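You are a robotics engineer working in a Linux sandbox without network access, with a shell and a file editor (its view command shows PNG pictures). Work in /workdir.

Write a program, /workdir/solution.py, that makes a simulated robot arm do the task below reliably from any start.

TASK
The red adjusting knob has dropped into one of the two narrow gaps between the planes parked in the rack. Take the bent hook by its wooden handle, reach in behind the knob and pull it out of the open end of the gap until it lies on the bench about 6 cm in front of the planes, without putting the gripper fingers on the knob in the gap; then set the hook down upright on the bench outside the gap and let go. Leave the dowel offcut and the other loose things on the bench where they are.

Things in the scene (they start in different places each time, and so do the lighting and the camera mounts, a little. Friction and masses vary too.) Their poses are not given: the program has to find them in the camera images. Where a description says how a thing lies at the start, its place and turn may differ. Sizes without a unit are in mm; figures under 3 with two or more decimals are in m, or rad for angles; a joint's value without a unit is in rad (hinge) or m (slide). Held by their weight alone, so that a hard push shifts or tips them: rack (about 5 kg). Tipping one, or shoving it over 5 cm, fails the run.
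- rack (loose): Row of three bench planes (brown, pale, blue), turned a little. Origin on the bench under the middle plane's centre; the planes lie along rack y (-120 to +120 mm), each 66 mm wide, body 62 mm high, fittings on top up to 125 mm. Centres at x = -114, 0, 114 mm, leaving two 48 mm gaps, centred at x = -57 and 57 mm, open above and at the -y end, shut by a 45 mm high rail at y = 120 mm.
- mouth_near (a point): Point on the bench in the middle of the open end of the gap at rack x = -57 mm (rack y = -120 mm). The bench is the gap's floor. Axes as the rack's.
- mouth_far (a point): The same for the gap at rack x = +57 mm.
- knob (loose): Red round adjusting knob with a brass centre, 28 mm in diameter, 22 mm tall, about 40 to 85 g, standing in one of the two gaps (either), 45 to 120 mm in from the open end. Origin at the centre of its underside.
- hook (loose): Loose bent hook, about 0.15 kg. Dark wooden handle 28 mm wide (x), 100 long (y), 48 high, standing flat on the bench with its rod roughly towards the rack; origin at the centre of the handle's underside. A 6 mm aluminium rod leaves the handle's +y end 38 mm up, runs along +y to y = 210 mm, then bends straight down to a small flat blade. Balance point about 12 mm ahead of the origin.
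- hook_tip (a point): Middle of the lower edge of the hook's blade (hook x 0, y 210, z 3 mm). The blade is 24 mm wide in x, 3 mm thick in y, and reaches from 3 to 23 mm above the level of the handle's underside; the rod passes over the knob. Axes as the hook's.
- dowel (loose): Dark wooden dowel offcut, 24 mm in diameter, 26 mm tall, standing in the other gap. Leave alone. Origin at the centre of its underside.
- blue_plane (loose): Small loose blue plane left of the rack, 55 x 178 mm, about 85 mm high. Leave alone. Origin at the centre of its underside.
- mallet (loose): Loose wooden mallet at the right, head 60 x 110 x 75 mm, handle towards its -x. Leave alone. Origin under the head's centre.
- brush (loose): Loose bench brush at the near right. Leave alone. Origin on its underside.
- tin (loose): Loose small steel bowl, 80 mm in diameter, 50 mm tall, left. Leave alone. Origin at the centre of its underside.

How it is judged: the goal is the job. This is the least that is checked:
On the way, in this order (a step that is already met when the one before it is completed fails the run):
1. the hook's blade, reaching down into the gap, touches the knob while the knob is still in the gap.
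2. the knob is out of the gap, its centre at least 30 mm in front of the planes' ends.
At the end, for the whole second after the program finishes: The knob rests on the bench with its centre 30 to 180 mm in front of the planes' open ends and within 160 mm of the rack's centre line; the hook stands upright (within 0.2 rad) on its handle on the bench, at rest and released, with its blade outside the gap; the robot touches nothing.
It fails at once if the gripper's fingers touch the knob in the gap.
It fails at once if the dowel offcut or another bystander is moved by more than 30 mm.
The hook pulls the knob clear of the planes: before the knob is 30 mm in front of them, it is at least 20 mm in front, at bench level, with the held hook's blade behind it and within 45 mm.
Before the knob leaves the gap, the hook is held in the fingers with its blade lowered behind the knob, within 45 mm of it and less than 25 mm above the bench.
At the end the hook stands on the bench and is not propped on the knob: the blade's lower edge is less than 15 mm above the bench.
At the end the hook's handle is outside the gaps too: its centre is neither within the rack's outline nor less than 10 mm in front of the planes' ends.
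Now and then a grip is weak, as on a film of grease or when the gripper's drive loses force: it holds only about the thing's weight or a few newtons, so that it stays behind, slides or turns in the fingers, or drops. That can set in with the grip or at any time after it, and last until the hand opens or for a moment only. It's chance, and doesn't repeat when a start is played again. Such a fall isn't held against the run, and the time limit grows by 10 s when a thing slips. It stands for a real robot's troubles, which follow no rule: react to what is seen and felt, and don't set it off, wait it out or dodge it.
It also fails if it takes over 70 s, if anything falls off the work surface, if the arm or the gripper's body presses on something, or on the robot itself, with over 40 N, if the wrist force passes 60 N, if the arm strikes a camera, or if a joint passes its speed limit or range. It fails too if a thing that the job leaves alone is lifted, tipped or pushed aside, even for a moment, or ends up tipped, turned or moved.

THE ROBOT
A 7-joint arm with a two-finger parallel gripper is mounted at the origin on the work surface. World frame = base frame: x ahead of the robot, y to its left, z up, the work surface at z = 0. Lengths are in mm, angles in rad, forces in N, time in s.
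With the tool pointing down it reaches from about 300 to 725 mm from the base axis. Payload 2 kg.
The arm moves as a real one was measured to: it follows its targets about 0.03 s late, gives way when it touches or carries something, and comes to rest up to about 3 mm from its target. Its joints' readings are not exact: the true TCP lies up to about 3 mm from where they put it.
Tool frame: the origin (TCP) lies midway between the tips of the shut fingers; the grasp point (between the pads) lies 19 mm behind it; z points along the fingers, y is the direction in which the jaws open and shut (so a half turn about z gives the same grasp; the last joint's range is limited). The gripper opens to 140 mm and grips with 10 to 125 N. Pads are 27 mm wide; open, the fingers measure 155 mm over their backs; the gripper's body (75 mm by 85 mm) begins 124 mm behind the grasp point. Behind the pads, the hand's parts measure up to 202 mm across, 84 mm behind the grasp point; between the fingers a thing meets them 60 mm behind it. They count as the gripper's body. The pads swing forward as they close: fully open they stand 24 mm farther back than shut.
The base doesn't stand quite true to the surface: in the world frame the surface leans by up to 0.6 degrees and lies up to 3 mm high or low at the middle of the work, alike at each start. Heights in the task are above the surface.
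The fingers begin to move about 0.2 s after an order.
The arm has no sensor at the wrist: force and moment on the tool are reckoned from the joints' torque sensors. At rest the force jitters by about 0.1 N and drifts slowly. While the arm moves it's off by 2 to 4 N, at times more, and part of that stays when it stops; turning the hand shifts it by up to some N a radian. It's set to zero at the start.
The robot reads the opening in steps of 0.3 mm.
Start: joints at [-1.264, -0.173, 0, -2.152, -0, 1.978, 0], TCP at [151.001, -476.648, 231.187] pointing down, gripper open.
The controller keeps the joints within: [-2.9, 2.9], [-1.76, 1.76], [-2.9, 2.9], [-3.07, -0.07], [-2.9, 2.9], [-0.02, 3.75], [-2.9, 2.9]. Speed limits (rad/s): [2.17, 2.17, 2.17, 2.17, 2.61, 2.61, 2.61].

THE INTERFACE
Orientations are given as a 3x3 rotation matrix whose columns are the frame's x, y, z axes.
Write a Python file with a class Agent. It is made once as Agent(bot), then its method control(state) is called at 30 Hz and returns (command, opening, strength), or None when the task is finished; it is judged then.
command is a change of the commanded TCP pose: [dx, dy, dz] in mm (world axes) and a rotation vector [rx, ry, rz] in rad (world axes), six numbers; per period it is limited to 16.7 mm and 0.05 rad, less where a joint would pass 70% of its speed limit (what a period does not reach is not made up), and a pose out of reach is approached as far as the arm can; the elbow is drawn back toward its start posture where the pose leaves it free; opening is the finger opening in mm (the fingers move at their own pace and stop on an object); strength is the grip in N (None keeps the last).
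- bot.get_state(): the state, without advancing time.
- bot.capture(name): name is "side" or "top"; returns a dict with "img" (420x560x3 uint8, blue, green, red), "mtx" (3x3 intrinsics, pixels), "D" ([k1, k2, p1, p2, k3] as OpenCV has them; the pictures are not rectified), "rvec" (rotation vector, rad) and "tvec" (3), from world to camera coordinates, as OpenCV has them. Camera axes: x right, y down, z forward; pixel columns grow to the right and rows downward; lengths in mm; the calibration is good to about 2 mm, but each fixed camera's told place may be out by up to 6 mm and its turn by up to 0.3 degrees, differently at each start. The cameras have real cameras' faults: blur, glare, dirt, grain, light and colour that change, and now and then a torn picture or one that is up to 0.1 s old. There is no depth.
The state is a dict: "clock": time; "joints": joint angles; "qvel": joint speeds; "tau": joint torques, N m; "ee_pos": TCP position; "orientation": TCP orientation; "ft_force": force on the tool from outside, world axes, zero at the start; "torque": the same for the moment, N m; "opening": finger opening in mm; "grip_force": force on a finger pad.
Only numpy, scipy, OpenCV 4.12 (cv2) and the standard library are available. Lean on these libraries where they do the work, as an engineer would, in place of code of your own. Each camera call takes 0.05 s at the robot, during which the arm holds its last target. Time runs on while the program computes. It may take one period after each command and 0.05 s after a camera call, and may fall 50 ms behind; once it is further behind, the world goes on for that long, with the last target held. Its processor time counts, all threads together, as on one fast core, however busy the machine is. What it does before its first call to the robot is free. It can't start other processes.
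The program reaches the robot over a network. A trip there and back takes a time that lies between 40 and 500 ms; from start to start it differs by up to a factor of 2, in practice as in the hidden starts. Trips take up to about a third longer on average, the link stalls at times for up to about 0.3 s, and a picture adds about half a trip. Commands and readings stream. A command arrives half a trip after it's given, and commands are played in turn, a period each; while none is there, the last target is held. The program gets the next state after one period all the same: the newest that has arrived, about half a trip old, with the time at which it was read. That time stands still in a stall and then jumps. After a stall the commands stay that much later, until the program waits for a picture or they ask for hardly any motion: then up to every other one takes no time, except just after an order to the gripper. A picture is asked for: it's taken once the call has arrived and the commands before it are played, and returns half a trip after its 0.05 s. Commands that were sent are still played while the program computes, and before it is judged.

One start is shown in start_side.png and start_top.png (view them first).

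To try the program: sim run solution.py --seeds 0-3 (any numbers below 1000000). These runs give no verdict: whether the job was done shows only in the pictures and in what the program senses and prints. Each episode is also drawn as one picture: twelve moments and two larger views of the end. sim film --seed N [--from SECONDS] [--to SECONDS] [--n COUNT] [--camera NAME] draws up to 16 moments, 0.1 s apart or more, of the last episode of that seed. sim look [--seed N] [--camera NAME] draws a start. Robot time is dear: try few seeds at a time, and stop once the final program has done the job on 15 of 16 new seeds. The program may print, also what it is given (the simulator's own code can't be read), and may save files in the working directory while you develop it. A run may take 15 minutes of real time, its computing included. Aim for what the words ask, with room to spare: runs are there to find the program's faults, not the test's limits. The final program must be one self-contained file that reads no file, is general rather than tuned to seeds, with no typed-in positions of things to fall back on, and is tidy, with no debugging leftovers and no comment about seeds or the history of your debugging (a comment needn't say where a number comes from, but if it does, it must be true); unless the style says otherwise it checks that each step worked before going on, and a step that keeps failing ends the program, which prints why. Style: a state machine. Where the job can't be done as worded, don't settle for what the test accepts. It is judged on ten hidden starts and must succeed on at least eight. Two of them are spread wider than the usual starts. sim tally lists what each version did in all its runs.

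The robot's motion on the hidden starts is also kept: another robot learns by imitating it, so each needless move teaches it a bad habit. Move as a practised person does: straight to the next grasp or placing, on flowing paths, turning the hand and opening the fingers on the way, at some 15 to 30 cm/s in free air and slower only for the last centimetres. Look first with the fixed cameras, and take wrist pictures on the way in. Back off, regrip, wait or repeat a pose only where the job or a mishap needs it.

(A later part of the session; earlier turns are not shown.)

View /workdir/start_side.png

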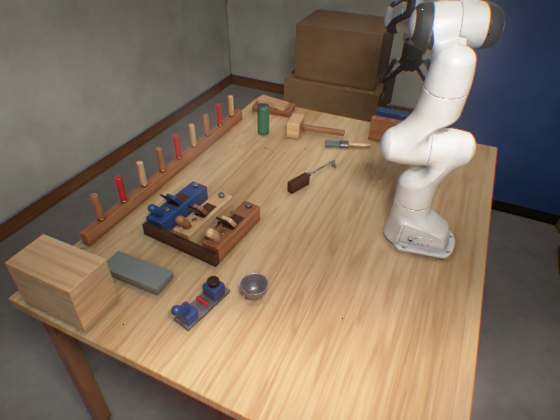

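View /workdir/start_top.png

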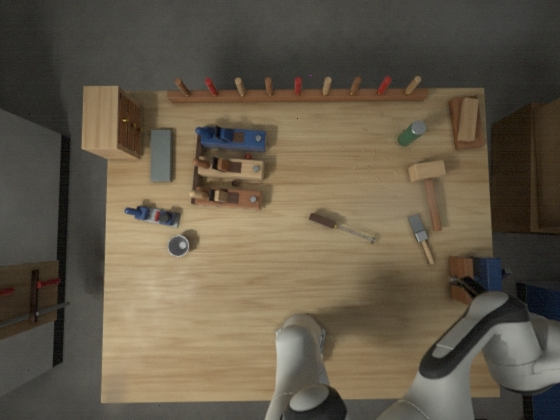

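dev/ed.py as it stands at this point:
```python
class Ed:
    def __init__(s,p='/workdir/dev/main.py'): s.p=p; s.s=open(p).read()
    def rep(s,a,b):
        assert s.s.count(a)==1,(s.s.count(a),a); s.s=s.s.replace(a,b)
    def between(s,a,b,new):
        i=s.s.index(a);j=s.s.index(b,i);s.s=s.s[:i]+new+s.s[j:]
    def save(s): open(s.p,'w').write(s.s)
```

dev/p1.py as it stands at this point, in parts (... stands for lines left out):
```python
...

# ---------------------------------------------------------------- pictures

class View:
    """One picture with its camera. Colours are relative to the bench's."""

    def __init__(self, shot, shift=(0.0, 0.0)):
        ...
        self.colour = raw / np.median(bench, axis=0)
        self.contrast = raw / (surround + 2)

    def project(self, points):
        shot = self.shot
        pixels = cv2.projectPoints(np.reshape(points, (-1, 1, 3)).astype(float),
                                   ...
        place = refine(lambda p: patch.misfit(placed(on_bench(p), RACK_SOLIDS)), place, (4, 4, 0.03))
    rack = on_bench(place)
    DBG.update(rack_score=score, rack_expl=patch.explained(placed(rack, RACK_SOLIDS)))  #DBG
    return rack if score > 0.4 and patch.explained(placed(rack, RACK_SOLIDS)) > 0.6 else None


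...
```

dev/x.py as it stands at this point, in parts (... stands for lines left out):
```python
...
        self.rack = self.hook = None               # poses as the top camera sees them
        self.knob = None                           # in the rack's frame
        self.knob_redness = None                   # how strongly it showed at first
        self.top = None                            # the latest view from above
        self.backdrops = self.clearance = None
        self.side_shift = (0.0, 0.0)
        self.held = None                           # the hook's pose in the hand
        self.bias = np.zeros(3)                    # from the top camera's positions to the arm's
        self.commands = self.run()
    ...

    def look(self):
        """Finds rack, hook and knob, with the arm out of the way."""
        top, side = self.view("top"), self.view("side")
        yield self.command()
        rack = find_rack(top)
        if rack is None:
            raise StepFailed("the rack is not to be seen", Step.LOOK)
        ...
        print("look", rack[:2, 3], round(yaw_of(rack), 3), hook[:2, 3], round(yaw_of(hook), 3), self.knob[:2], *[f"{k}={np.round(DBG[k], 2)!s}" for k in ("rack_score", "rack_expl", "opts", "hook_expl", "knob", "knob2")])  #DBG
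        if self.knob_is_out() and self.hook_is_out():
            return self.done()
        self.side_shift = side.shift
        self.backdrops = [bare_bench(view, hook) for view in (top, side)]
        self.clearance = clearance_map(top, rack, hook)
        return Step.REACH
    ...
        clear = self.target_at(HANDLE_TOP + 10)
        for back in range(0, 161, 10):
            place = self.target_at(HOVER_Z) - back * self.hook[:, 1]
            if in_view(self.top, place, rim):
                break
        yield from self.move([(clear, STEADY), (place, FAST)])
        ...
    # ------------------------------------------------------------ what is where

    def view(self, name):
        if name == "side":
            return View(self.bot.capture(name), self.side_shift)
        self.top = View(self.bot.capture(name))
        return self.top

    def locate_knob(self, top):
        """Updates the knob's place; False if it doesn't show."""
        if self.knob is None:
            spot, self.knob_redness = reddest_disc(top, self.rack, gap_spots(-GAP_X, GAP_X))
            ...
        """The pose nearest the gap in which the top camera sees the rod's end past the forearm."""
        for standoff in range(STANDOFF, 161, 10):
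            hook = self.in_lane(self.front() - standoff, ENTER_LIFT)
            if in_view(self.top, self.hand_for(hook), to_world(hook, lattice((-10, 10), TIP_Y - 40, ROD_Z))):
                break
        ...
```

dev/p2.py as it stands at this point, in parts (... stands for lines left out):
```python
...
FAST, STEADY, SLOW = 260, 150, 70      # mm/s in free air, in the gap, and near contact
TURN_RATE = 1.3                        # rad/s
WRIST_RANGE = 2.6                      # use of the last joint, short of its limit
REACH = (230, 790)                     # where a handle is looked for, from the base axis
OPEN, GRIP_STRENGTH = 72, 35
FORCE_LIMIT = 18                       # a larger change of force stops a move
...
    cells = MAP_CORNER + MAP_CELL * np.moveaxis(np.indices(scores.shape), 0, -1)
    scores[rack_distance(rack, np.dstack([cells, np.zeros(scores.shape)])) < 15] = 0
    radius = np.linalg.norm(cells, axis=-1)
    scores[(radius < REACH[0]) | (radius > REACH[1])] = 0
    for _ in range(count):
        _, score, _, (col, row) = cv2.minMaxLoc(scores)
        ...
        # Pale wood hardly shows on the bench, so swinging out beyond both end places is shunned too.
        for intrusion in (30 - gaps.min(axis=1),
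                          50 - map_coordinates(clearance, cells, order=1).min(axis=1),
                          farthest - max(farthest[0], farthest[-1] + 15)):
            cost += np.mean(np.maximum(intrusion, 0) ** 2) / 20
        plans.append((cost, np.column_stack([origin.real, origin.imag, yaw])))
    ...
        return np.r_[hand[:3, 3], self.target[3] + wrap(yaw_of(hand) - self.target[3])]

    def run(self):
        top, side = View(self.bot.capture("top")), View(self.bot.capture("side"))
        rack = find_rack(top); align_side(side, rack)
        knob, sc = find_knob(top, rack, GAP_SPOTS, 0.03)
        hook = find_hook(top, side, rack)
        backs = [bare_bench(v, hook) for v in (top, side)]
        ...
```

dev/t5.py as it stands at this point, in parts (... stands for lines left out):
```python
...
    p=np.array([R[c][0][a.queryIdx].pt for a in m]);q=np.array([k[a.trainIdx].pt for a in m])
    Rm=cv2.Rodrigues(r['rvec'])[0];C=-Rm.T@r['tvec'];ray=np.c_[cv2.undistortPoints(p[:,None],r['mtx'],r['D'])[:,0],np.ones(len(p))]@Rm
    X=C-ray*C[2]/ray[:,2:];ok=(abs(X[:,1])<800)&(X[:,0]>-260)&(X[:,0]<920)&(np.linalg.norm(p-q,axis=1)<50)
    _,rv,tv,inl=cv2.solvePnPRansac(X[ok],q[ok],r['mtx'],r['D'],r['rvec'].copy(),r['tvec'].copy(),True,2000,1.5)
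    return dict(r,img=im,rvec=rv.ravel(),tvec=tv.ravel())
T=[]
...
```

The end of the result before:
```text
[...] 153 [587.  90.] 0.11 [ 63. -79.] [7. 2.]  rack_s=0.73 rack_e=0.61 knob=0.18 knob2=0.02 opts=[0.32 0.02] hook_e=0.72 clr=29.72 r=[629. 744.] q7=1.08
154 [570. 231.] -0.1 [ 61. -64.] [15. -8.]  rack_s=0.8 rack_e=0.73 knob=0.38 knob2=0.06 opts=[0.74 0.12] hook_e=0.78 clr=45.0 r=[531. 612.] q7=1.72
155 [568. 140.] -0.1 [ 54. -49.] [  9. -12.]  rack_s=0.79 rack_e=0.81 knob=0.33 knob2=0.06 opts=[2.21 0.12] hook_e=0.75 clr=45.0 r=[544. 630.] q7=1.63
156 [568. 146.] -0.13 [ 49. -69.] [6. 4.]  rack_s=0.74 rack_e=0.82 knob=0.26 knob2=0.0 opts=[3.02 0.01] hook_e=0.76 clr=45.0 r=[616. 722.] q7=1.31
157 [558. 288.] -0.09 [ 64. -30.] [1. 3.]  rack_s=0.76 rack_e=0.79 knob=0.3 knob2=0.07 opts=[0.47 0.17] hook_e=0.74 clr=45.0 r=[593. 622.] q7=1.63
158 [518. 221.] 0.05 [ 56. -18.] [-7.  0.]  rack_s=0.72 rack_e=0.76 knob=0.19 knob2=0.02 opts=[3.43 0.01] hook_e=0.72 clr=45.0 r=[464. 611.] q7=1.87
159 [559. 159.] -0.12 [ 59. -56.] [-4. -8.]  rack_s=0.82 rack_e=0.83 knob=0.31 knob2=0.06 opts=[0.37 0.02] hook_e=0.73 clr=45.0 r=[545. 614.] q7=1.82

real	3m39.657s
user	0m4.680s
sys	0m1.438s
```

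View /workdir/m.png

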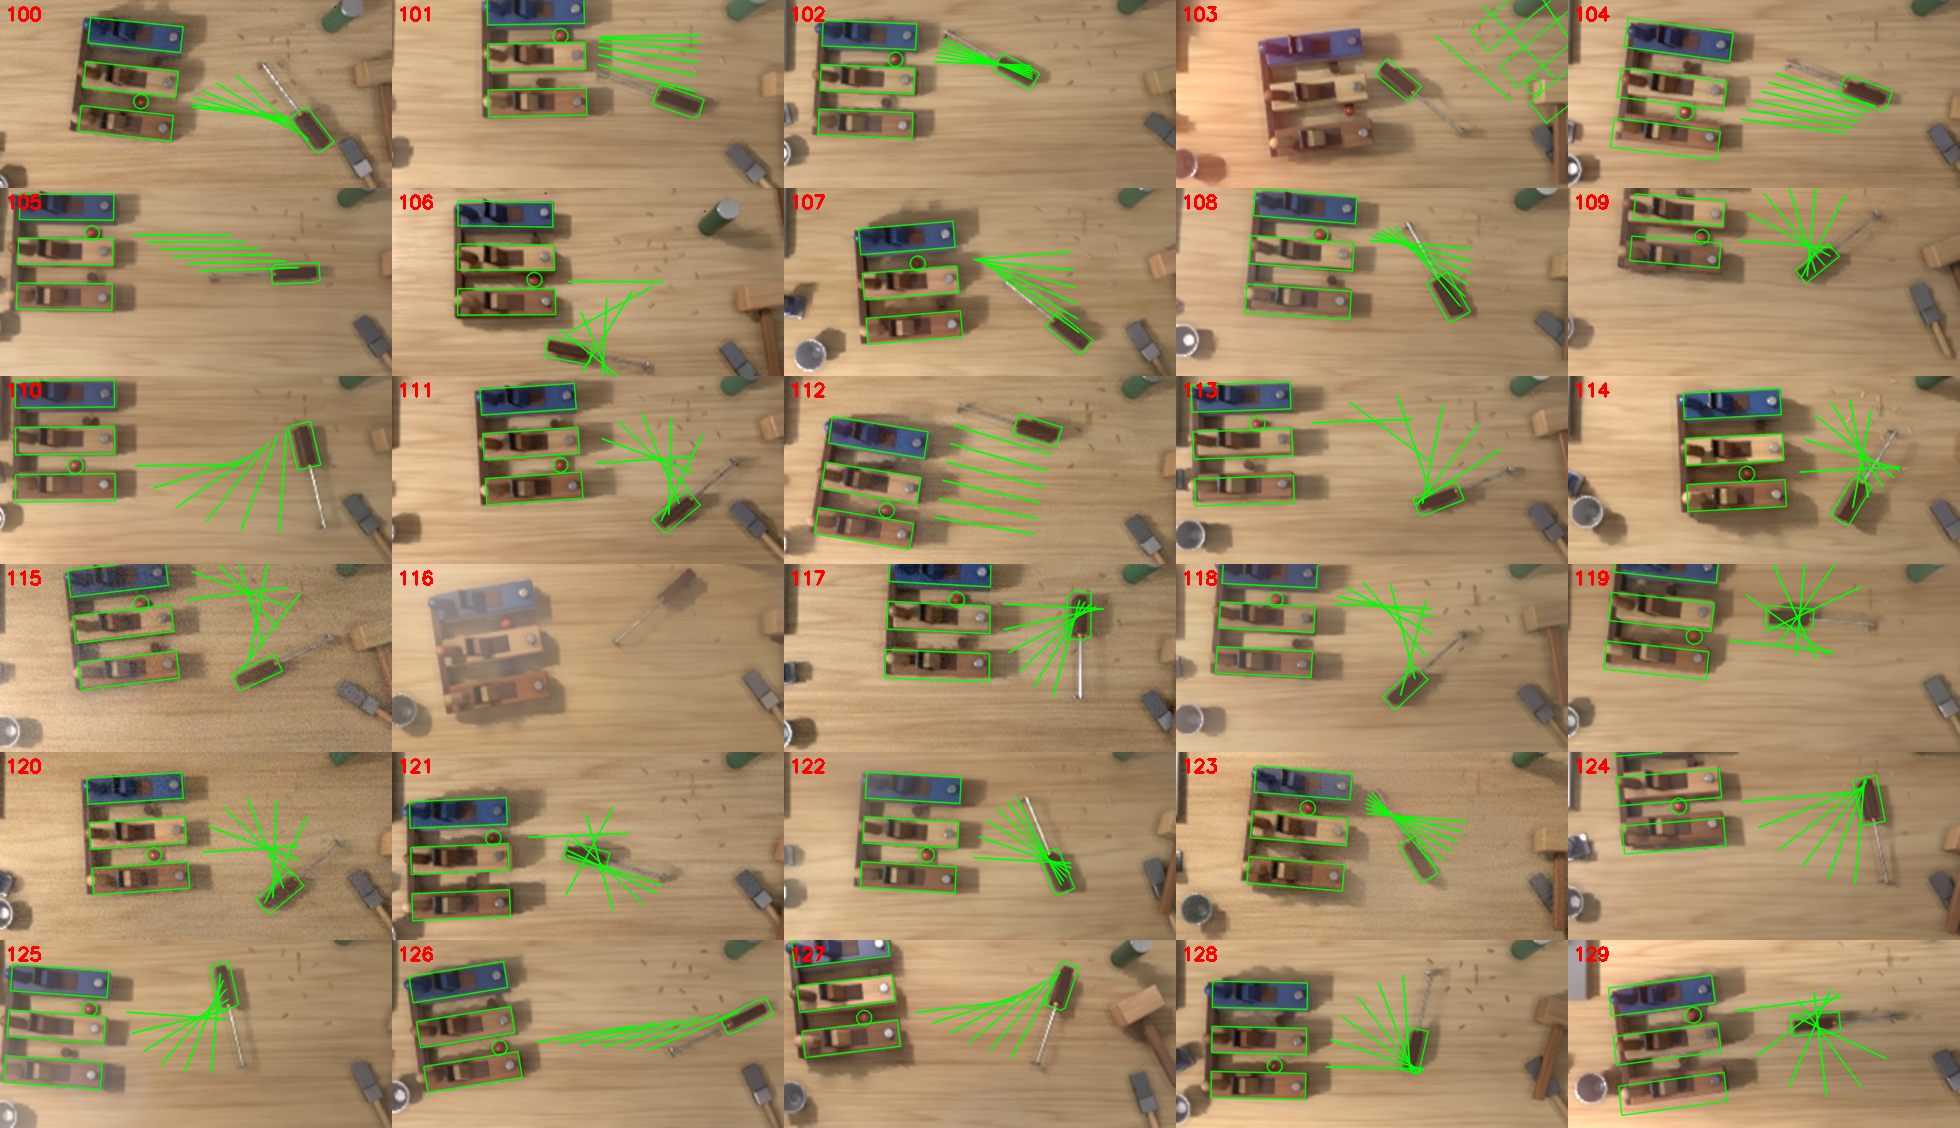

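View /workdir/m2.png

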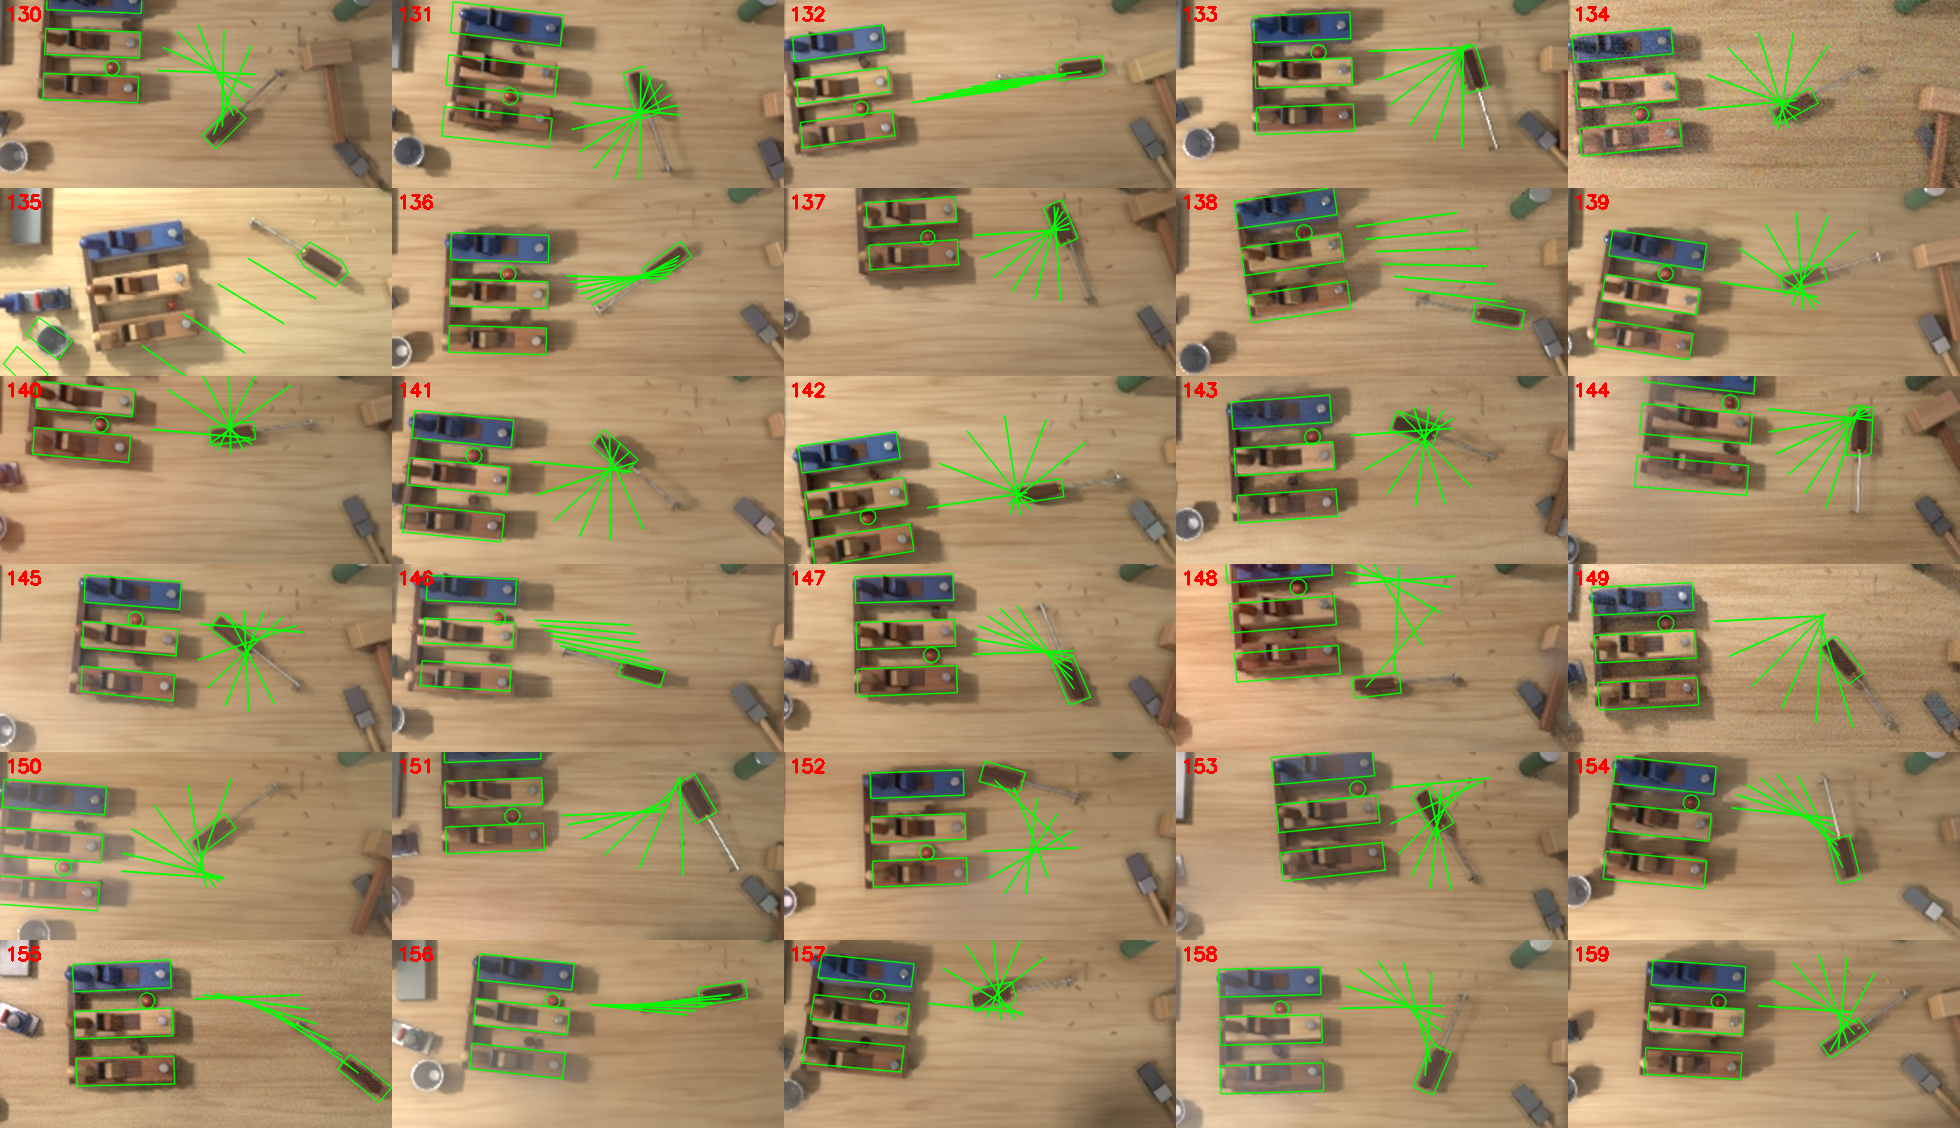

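```bash
cd /workdir/dev; python3 - <<'E'
from ed import Ed
e=Ed()
e.between('    """One picture with its camera.',"    def project",'''    """One picture with its camera; an earlier view of that camera lends its alignment and lighting.

    colour is the picture relative to the lit bench, contrast relative to each pixel's surroundings.
    """

    def __init__(self, shot, earlier=None):
        self.shot = shot
        self.shift = earlier.shift if earlier else np.zeros(2)
        raw = shot["img"].astype(np.float32) + 2
        self.light = earlier.light if earlier else self.bench_light(raw)
        self.colour = raw / self.light
        self.colour /= np.median(self.sample(self.colour, BENCH_POINTS), axis=0)
        small = cv2.resize(shot["img"], None, fx=0.25, fy=0.25, interpolation=cv2.INTER_AREA)
        self.contrast = raw / cv2.resize(cv2.medianBlur(small, 13).astype(np.float32) + 2, raw.shape[1::-1])

    def bench_light(self, raw):
        """The bench's colour at each pixel: a smooth fit that ignores the things lying on it."""
        size = np.array(raw.shape[1::-1])

        def terms(pixels):
            u, v = (2 * pixels / size - 1).T
            return np.column_stack([u ** i * v ** j for i in range(4) for j in range(4 - i)])

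        design, values = terms(self.project(BENCH_POINTS)), np.log(self.sample(raw, BENCH_POINTS))
        fitted = np.median(values, axis=0)
        for _ in range(8):
            weights = 1 / (1 + np.sum((tints(values - fitted) / 0.08) ** 2, axis=1, keepdims=True))
            coefficients = np.linalg.lstsq(design * weights, values * weights, rcond=None)[0]
            fitted = design @ coefficients
        us, vs = (np.arange(5, extent, 10) for extent in size)
        field = np.clip(terms(lattice(us, vs, 0)[:, :2]) @ coefficients, fitted.min(axis=0), fitted.max(axis=0))
        field = np.exp(field).reshape(len(us), len(vs), 3).swapaxes(0, 1)
        return cv2.resize(field.astype(np.float32), raw.shape[1::-1])

''')
e.rep("class View:","BENCH_POINTS = lattice(range(200, 781, 20), range(-500, 581, 20), 0)\n\n\nclass View:")
e.rep('top, side = self.view("top"), self.view("side")\n        yield self.command()\n        rack','top, side = View(self.bot.capture("top")), View(self.bot.capture("side"))\n        yield self.command()\n        rack')
e.rep("        self.side_shift = side.shift\n",'        self.clear_views = {"top": top, "side": side}\n')
e.rep("        self.top = None                            # the latest view from above\n","        self.clear_views = {}                      # by camera, taken with the arm out of the way\n")
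e.rep("        self.side_shift = (0.0, 0.0)\n","")
e.between('        if name == "side":',"\n    def locate_knob","        return View(self.bot.capture(name), self.clear_views[name])\n")
e.s=e.s.replace("in_view(self.top,",'in_view(self.clear_views["top"],')
e.rep("score > 0.4 and patch.explained(placed(rack, RACK_SOLIDS)) > 0.6","score > 0.45 and patch.explained(placed(rack, RACK_SOLIDS)) > 0.45")
e.rep('''            if in_view(self.clear_views["top"], self.hand_for(hook), to_world(hook, lattice((-10, 10), TIP_Y - 40, ROD_Z))):''','''            rod_end = to_world(hook, lattice((-10, 10), TIP_Y - 40, ROD_Z))
            if in_view(self.clear_views["top"], self.hand_for(hook), rod_end):''')
e.rep('''                          farthest - max(farthest[0], farthest[-1] + 15)):''','''                          farthest - max(farthest[0], farthest[-1] + 15),
                          REACH[0] - abs(origin),
                          abs(origin) - max(REACH[1], *abs(origin[[0, -1]]))):''')
e.rep("REACH = (230, 790)                     # where a handle is looked for, from the base axis","REACH = (300, 725)                     # from the base axis")
e.rep("(radius < REACH[0]) | (radius > REACH[1])","(radius < REACH[0] - 60) | (radius > REACH[1] + 60)")
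e.save()
e=Ed('t5.py')
e.between("    _,rv,tv,inl","T=[]\n",'''    rq=np.c_[cv2.undistortPoints(q[:,None],r['mtx'],r['D'])[:,0],np.ones(len(q))];rq/=np.linalg.norm(rq,axis=1)[:,None]
    C=np.array([375,30,1190.] if c=='top' else [-68,1152,943.]);rw=X-C;rw/=np.linalg.norm(rw,axis=1)[:,None];w=ok*1.
    for _ in range(15):
        Q=Rotation.align_vectors(rq,rw,w)[0];w=ok/(1+(np.linalg.norm(Q.apply(rw)-rq,axis=1)/.01)**2)
    return dict(r,img=im,rvec=Q.as_rotvec(),tvec=-Q.apply(C))
''');e.save()
E
cd ..; rm looks/*.pkl; python3 dev/t5.py 100 160
```

View /workdir/m.png

View /workdir/m2.png

```text
100 [592. 119.] -0.13 [-48. -32.] [2. 4.]  rack_s=0.82 rack_e=0.87 knob=0.29 knob2=0.07 opts=[10.05  0.04] hook_e=0.8 clr=38.05 r=[546. 572.] q7=1.88
101 [615. 101.] 0.03 [ 62. -59.] [5. 4.]  rack_s=0.84 rack_e=0.83 knob=0.35 knob2=0.05 opts=[4.58 0.27] hook_e=0.76 clr=34.18 r=[569. 739.] q7=1.43
102 [537. 264.] -0.05 [ 62. -62.] [-2.  2.]  rack_s=0.83 rack_e=0.84 knob=0.27 knob2=0.01 opts=[5.25 0.  ] hook_e=0.83 clr=45.0 r=[569. 591.] q7=1.89
103 NORACK rack_s=0.42 rack_e=0.79
104 [531. 215.] -0.11 [-59. -21.] [ 4. -8.]  rack_s=0.76 rack_e=0.82 knob=0.29 knob2=0.08 opts=[7.63 0.56] hook_e=0.82 clr=45.0 r=[457. 582.] q7=1.46
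105 [584. 313.] -0.0 [ 57. -57.] [5. 2.]  rack_s=0.79 rack_e=0.82 knob=0.34 knob2=0.0 opts=[2.64 0.02] hook_e=0.82 clr=45.0 r=[600. 642.] q7=1.48
106 [654. 109.] -0.01 [-45. -69.] [-1.  5.]  rack_s=0.71 rack_e=0.79 knob=0.38 knob2=0.08 opts=[7.45 0.21] hook_e=0.78 clr=34.0 r=[422. 662.] q7=1.44
107 [515. 156.] 0.07 [ 55. -19.] [-1.  2.]  rack_s=0.8 rack_e=0.86 knob=0.32 knob2=0.09 opts=[15.57  0.07] hook_e=0.79 clr=45.0 r=[455. 633.] q7=1.7
108 [585. 155.] -0.04 [ 57. -31.] [5. 2.]  rack_s=0.8 rack_e=0.83 knob=0.32 knob2=0.04 opts=[12.65  0.17] hook_e=0.84 clr=45.0 r=[531. 664.] q7=2.21
109 [620. 189.] -0.06 [-52. -63.] [5. 1.]  rack_s=0.78 rack_e=0.83 knob=0.3 knob2=0.01 opts=[3.54 0.01] hook_e=0.7 clr=45.0 r=[523. 576.] q7=1.83
110 [585. 316.] -0.01 [-62. -13.] [5. 2.]  rack_s=0.77 rack_e=0.83 knob=0.27 knob2=0.03 opts=[9.77 0.1 ] hook_e=0.83 clr=45.0 r=[524. 632.] q7=1.46
111 [582. 117.] 0.05 [-53. -69.] [1. 3.]  rack_s=0.78 rack_e=0.8 knob=0.37 knob2=0.08 opts=[2.06 0.03] hook_e=0.61 clr=45.0 r=[475. 608.] q7=2.07
112 [481. 252.] -0.14 [-61. -42.] [0. 1.]  rack_s=0.78 rack_e=0.84 knob=0.22 knob2=0.04 opts=[4.47 1.05] hook_e=0.81 clr=45.0 r=[383. 645.] q7=1.6
113 [583. 298.] 0.03 [ 54. -27.] [-1.  3.]  rack_s=0.8 rack_e=0.83 knob=0.26 knob2=0.05 opts=[4.  0.6] hook_e=0.69 clr=45.0 r=[477. 654.] q7=1.72
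114 [560.  80.] 0.07 [-60. -27.] [6. 3.]  rack_s=0.78 rack_e=0.85 knob=0.33 knob2=0.14 opts=[11.06  0.23] hook_e=0.78 clr=45.0 r=[490. 616.] q7=2.16
115 [600. 164.] 0.09 [ 56. -44.] [5. 2.]  rack_s=0.8 rack_e=0.8 knob=0.25 knob2=0.03 opts=[3.13 0.35] hook_e=0.55 clr=45.0 r=[500. 720.] q7=1.95
116 [526. 213.] 0.13 [ 57. -36.] [ 6. -0.]  rack_s=0.71 rack_e=0.78 knob=0.13 knob2=0.0 opts=[1.42 0.04] hook_e=0.69 clr=45.0 r=[650. 717.] q7=1.2
117 [628.  85.] -0.05 [ 56. -36.] [3. 3.]  rack_s=0.82 rack_e=0.84 knob=0.3 knob2=0.05 opts=[21.92  0.08] hook_e=0.84 clr=41.92 r=[684. 726.] q7=1.21
118 [624. 241.] -0.09 [ 57. -11.] [3. 3.]  rack_s=0.78 rack_e=0.8 knob=0.29 knob2=0.04 opts=[1.15 0.15] hook_e=0.66 clr=45.0 r=[447. 663.] q7=1.69
119 [646. 234.] -0.09 [-55. -77.] [9. 3.]  rack_s=0.81 rack_e=0.85 knob=0.31 knob2=0.05 opts=[5.9  0.09] hook_e=0.82 clr=45.0 r=[572. 635.] q7=1.71
120 [533. 119.] 0.05 [-53. -35.] [-1.  3.]  rack_s=0.83 rack_e=0.84 knob=0.3 knob2=0.05 opts=[3.47 0.1 ] hook_e=0.61 clr=45.0 r=[447. 562.] q7=2.1
121 [484. 300.] 0.03 [ 53. -77.] [2. 2.]  rack_s=0.81 rack_e=0.83 knob=0.37 knob2=0.06 opts=[4.77 0.26] hook_e=0.74 clr=45.0 r=[476. 578.] q7=1.41
122 [534. 143.] -0.09 [-49. -41.] [-1.  3.]  rack_s=0.8 rack_e=0.82 knob=0.34 knob2=0.01 opts=[14.26  0.18] hook_e=0.84 clr=45.0 r=[479. 506.] q7=2.3
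123 [551. 158.] -0.1 [ 60. -12.] [1. 3.] NOHOOK rack_s=0.73 rack_e=0.77 knob=0.38 knob2=0.05 opts=[0.02 0.01] hook_e=0.34
124 [645. 234.] 0.08 [-54.  -8.] [5. 0.]  rack_s=0.82 rack_e=0.88 knob=0.27 knob2=0.04 opts=[8.85 0.03] hook_e=0.78 clr=45.0 r=[638. 660.] q7=1.26
125 [523. 326.] -0.1 [ 55. -69.] [4. 2.]  rack_s=0.74 rack_e=0.85 knob=0.21 knob2=0.0 opts=[7.86 0.03] hook_e=0.8 clr=45.0 r=[542. 623.] q7=1.58
126 [533. 279.] 0.15 [-60. -70.] [-0. -5.]  rack_s=0.78 rack_e=0.8 knob=0.29 knob2=0.07 opts=[1.41 0.15] hook_e=0.84 clr=45.0 r=[537. 704.] q7=1.24
127 [602. 309.] 0.16 [-60. -31.] [-2. -7.]  rack_s=0.72 rack_e=0.88 knob=0.19 knob2=0.03 opts=[1.08 0.17] hook_e=0.8 clr=45.0 r=[605. 689.] q7=1.3
128 [497. 260.] -0.02 [-60. -34.] [-1.  2.]  rack_s=0.8 rack_e=0.83 knob=0.26 knob2=0.07 opts=[3.7  0.12] hook_e=0.74 clr=44.98 r=[444. 490.] q7=1.81
129 [467. 262.] 0.13 [ 61. -59.] [1. 4.]  rack_s=0.67 rack_e=0.78 knob=0.36 knob2=0.05 opts=[5.94 0.08] hook_e=0.75 clr=45.0 r=[511. 584.] q7=1.82
130 [631. 239.] -0.02 [-54. -45.] [-0.  3.]  rack_s=0.78 rack_e=0.77 knob=0.31 knob2=0.07 opts=[0.75 0.12] hook_e=0.63 clr=44.23 r=[436. 585.] q7=1.78
131 [569. 196.] -0.1 [-62.  -8.] [-0.  3.]  rack_s=0.83 rack_e=0.84 knob=0.33 knob2=0.03 opts=[8.44 0.24] hook_e=0.72 clr=44.09 r=[499. 539.] q7=1.32
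132 [536. 315.] 0.1 [-53. -32.] [4. 2.]  rack_s=0.78 rack_e=0.87 knob=0.26 knob2=0.05 opts=[8.08 0.14] hook_e=0.85 clr=45.0 r=[526. 639.] q7=1.35
133 [552. 157.] 0.03 [ 58. -34.] [-0.  3.]  rack_s=0.83 rack_e=0.84 knob=0.35 knob2=0.03 opts=[21.04  0.08] hook_e=0.81 clr=45.0 r=[621. 658.] q7=1.21
134 [515. 305.] 0.09 [-59. -19.] [4. 2.]  rack_s=0.77 rack_e=0.79 knob=0.27 knob2=0.07 opts=[3.62 0.05] hook_e=0.53 clr=45.0 r=[474. 495.] q7=1.81
135 [469. 229.] 0.15 [-61. -65.] [2. 1.]  rack_s=0.8 rack_e=0.87 knob=0.32 knob2=0.04 opts=[7.06 0.29] hook_e=0.79 clr=45.0 r=[488. 569.] q7=1.73
136 [486. 202.] -0.03 [ 55. -15.] [2. 2.]  rack_s=0.82 rack_e=0.85 knob=0.35 knob2=0.04 opts=[4.54 0.05] hook_e=0.82 clr=45.0 r=[556. 606.] q7=1.29
137 [642. 143.] 0.04 [-57. -42.] [-1.  2.]  rack_s=0.78 rack_e=0.84 knob=0.2 knob2=0.01 opts=[3.73 0.04] hook_e=0.78 clr=44.93 r=[645. 662.] q7=1.16
138 [615. 177.] 0.14 [ 57. -29.] [-0.  1.]  rack_s=0.82 rack_e=0.87 knob=0.3 knob2=0.02 opts=[2.06 0.15] hook_e=0.74 clr=45.0 r=[566. 749.] q7=1.17
139 [468. 254.] -0.12 [ 62. -22.] [-0.  3.]  rack_s=0.82 rack_e=0.81 knob=0.32 knob2=0.03 opts=[3.11 0.  ] hook_e=0.73 clr=45.0 r=[500. 539.] q7=1.7
140 [674. 261.] -0.1 [-57. -36.] [8. 4.]  rack_s=0.58 rack_e=0.79 knob=0.31 knob2=0.05 opts=[5.42 0.2 ] hook_e=0.8 clr=45.0 r=[589. 597.] q7=1.65
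141 [475. 309.] -0.09 [ 57. -20.] [ 4. -0.]  rack_s=0.8 rack_e=0.81 knob=0.34 knob2=0.05 opts=[6.28 0.18] hook_e=0.72 clr=45.0 r=[501. 542.] q7=1.53
142 [456. 284.] 0.14 [-49. -12.] [ 6. -0.]  rack_s=0.75 rack_e=0.84 knob=0.34 knob2=0.12 opts=[6.41 0.08] hook_e=0.72 clr=45.0 r=[471. 502.] q7=1.92
143 [554. 208.] 0.03 [ 56. -67.] [10. -8.]  rack_s=0.79 rack_e=0.82 knob=0.35 knob2=0.04 opts=[5.2  0.19] hook_e=0.79 clr=45.0 r=[635. 654.] q7=1.37
144 [658. 140.] -0.13 [ 58. -66.] [5. 6.]  rack_s=0.77 rack_e=0.83 knob=0.34 knob2=0.06 opts=[21.69  0.1 ] hook_e=0.82 clr=45.0 r=[674. 708.] q7=1.36
145 [560. 148.] -0.07 [56. -7.] [3. 2.]  rack_s=0.81 rack_e=0.88 knob=0.31 knob2=0.04 opts=[7.06 0.03] hook_e=0.81 clr=41.19 r=[584. 632.] q7=1.27
146 [555. 275.] -0.06 [ 54. -70.] [4. 3.]  rack_s=0.81 rack_e=0.83 knob=0.3 knob2=0.03 opts=[5.31 0.96] hook_e=0.8 clr=45.0 r=[481. 593.] q7=1.52
147 [577. 163.] 0.01 [-50. -57.] [1. 2.]  rack_s=0.76 rack_e=0.81 knob=0.34 knob2=0.08 opts=[8.8 0. ] hook_e=0.83 clr=44.33 r=[519. 573.] q7=2.28
148 [628. 161.] 0.06 [ 64. -32.] [4. 3.]  rack_s=0.52 rack_e=0.84 knob=0.35 knob2=0.09 opts=[5.45 0.54] hook_e=0.64 clr=31.87 r=[437. 745.] q7=1.92
149 [505. 284.] 0.07 [ 58. -44.] [3. 3.]  rack_s=0.76 rack_e=0.83 knob=0.3 knob2=0.04 opts=[9.87 0.63] hook_e=0.72 clr=45.0 r=[519. 595.] q7=1.36
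150 [504. 338.] -0.05 [-55. -19.] [5. 1.]  rack_s=0.75 rack_e=0.81 knob=0.12 knob2=0.0 opts=[1.64 0.03] hook_e=0.71 clr=42.6 r=[431. 538.] q7=1.6
151 [643. 235.] 0.07 [-54. -39.] [2. 3.]  rack_s=0.82 rack_e=0.87 knob=0.2 knob2=0.01 opts=[7.58 0.03] hook_e=0.86 clr=45.0 r=[626. 707.] q7=1.28
152 [533. 120.] 0.01 [-56. -18.] [-0.  3.]  rack_s=0.82 rack_e=0.85 knob=0.35 knob2=0.06 opts=[6.76 0.14] hook_e=0.75 clr=44.09 r=[545. 675.] q7=1.4
153 [577. 115.] 0.13 [ 60. -75.] [-0.  4.]  rack_s=0.76 rack_e=0.79 knob=0.17 knob2=0.02 opts=[3.89 0.09] hook_e=0.75 clr=29.84 r=[614. 730.] q7=1.09
154 [575. 239.] -0.09 [ 61. -63.] [13. -7.]  rack_s=0.82 rack_e=0.85 knob=0.37 knob2=0.06 opts=[5.71 0.08] hook_e=0.8 clr=45.0 r=[535. 618.] q7=1.71
155 [482. 253.] 0.03 [ 57. -53.] [7. 2.]  rack_s=0.79 rack_e=0.85 knob=0.32 knob2=0.06 opts=[12.95  0.26] hook_e=0.76 clr=45.0 r=[488. 564.] q7=1.46
156 [525. 232.] -0.13 [ 54. -69.] [1. 2.]  rack_s=0.79 rack_e=0.82 knob=0.26 knob2=0.01 opts=[2.98 0.5 ] hook_e=0.79 clr=45.0 r=[549. 636.] q7=1.43
157 [552. 281.] -0.09 [ 61. -29.] [2. 3.]  rack_s=0.81 rack_e=0.91 knob=0.3 knob2=0.06 opts=[7.74 0.13] hook_e=0.82 clr=45.0 r=[585. 610.] q7=1.64
158 [554. 227.] 0.03 [ 55. -13.] [3. 2.]  rack_s=0.79 rack_e=0.87 knob=0.19 knob2=0.0 opts=[3.32 0.02] hook_e=0.76 clr=45.0 r=[483. 636.] q7=1.83
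159 [506. 128.] -0.06 [ 56. -53.] [2. 3.]  rack_s=0.83 rack_e=0.86 knob=0.31 knob2=0.06 opts=[4.99 0.05] hook_e=0.78 clr=45.0 r=[516. 594.] q7=1.94
```

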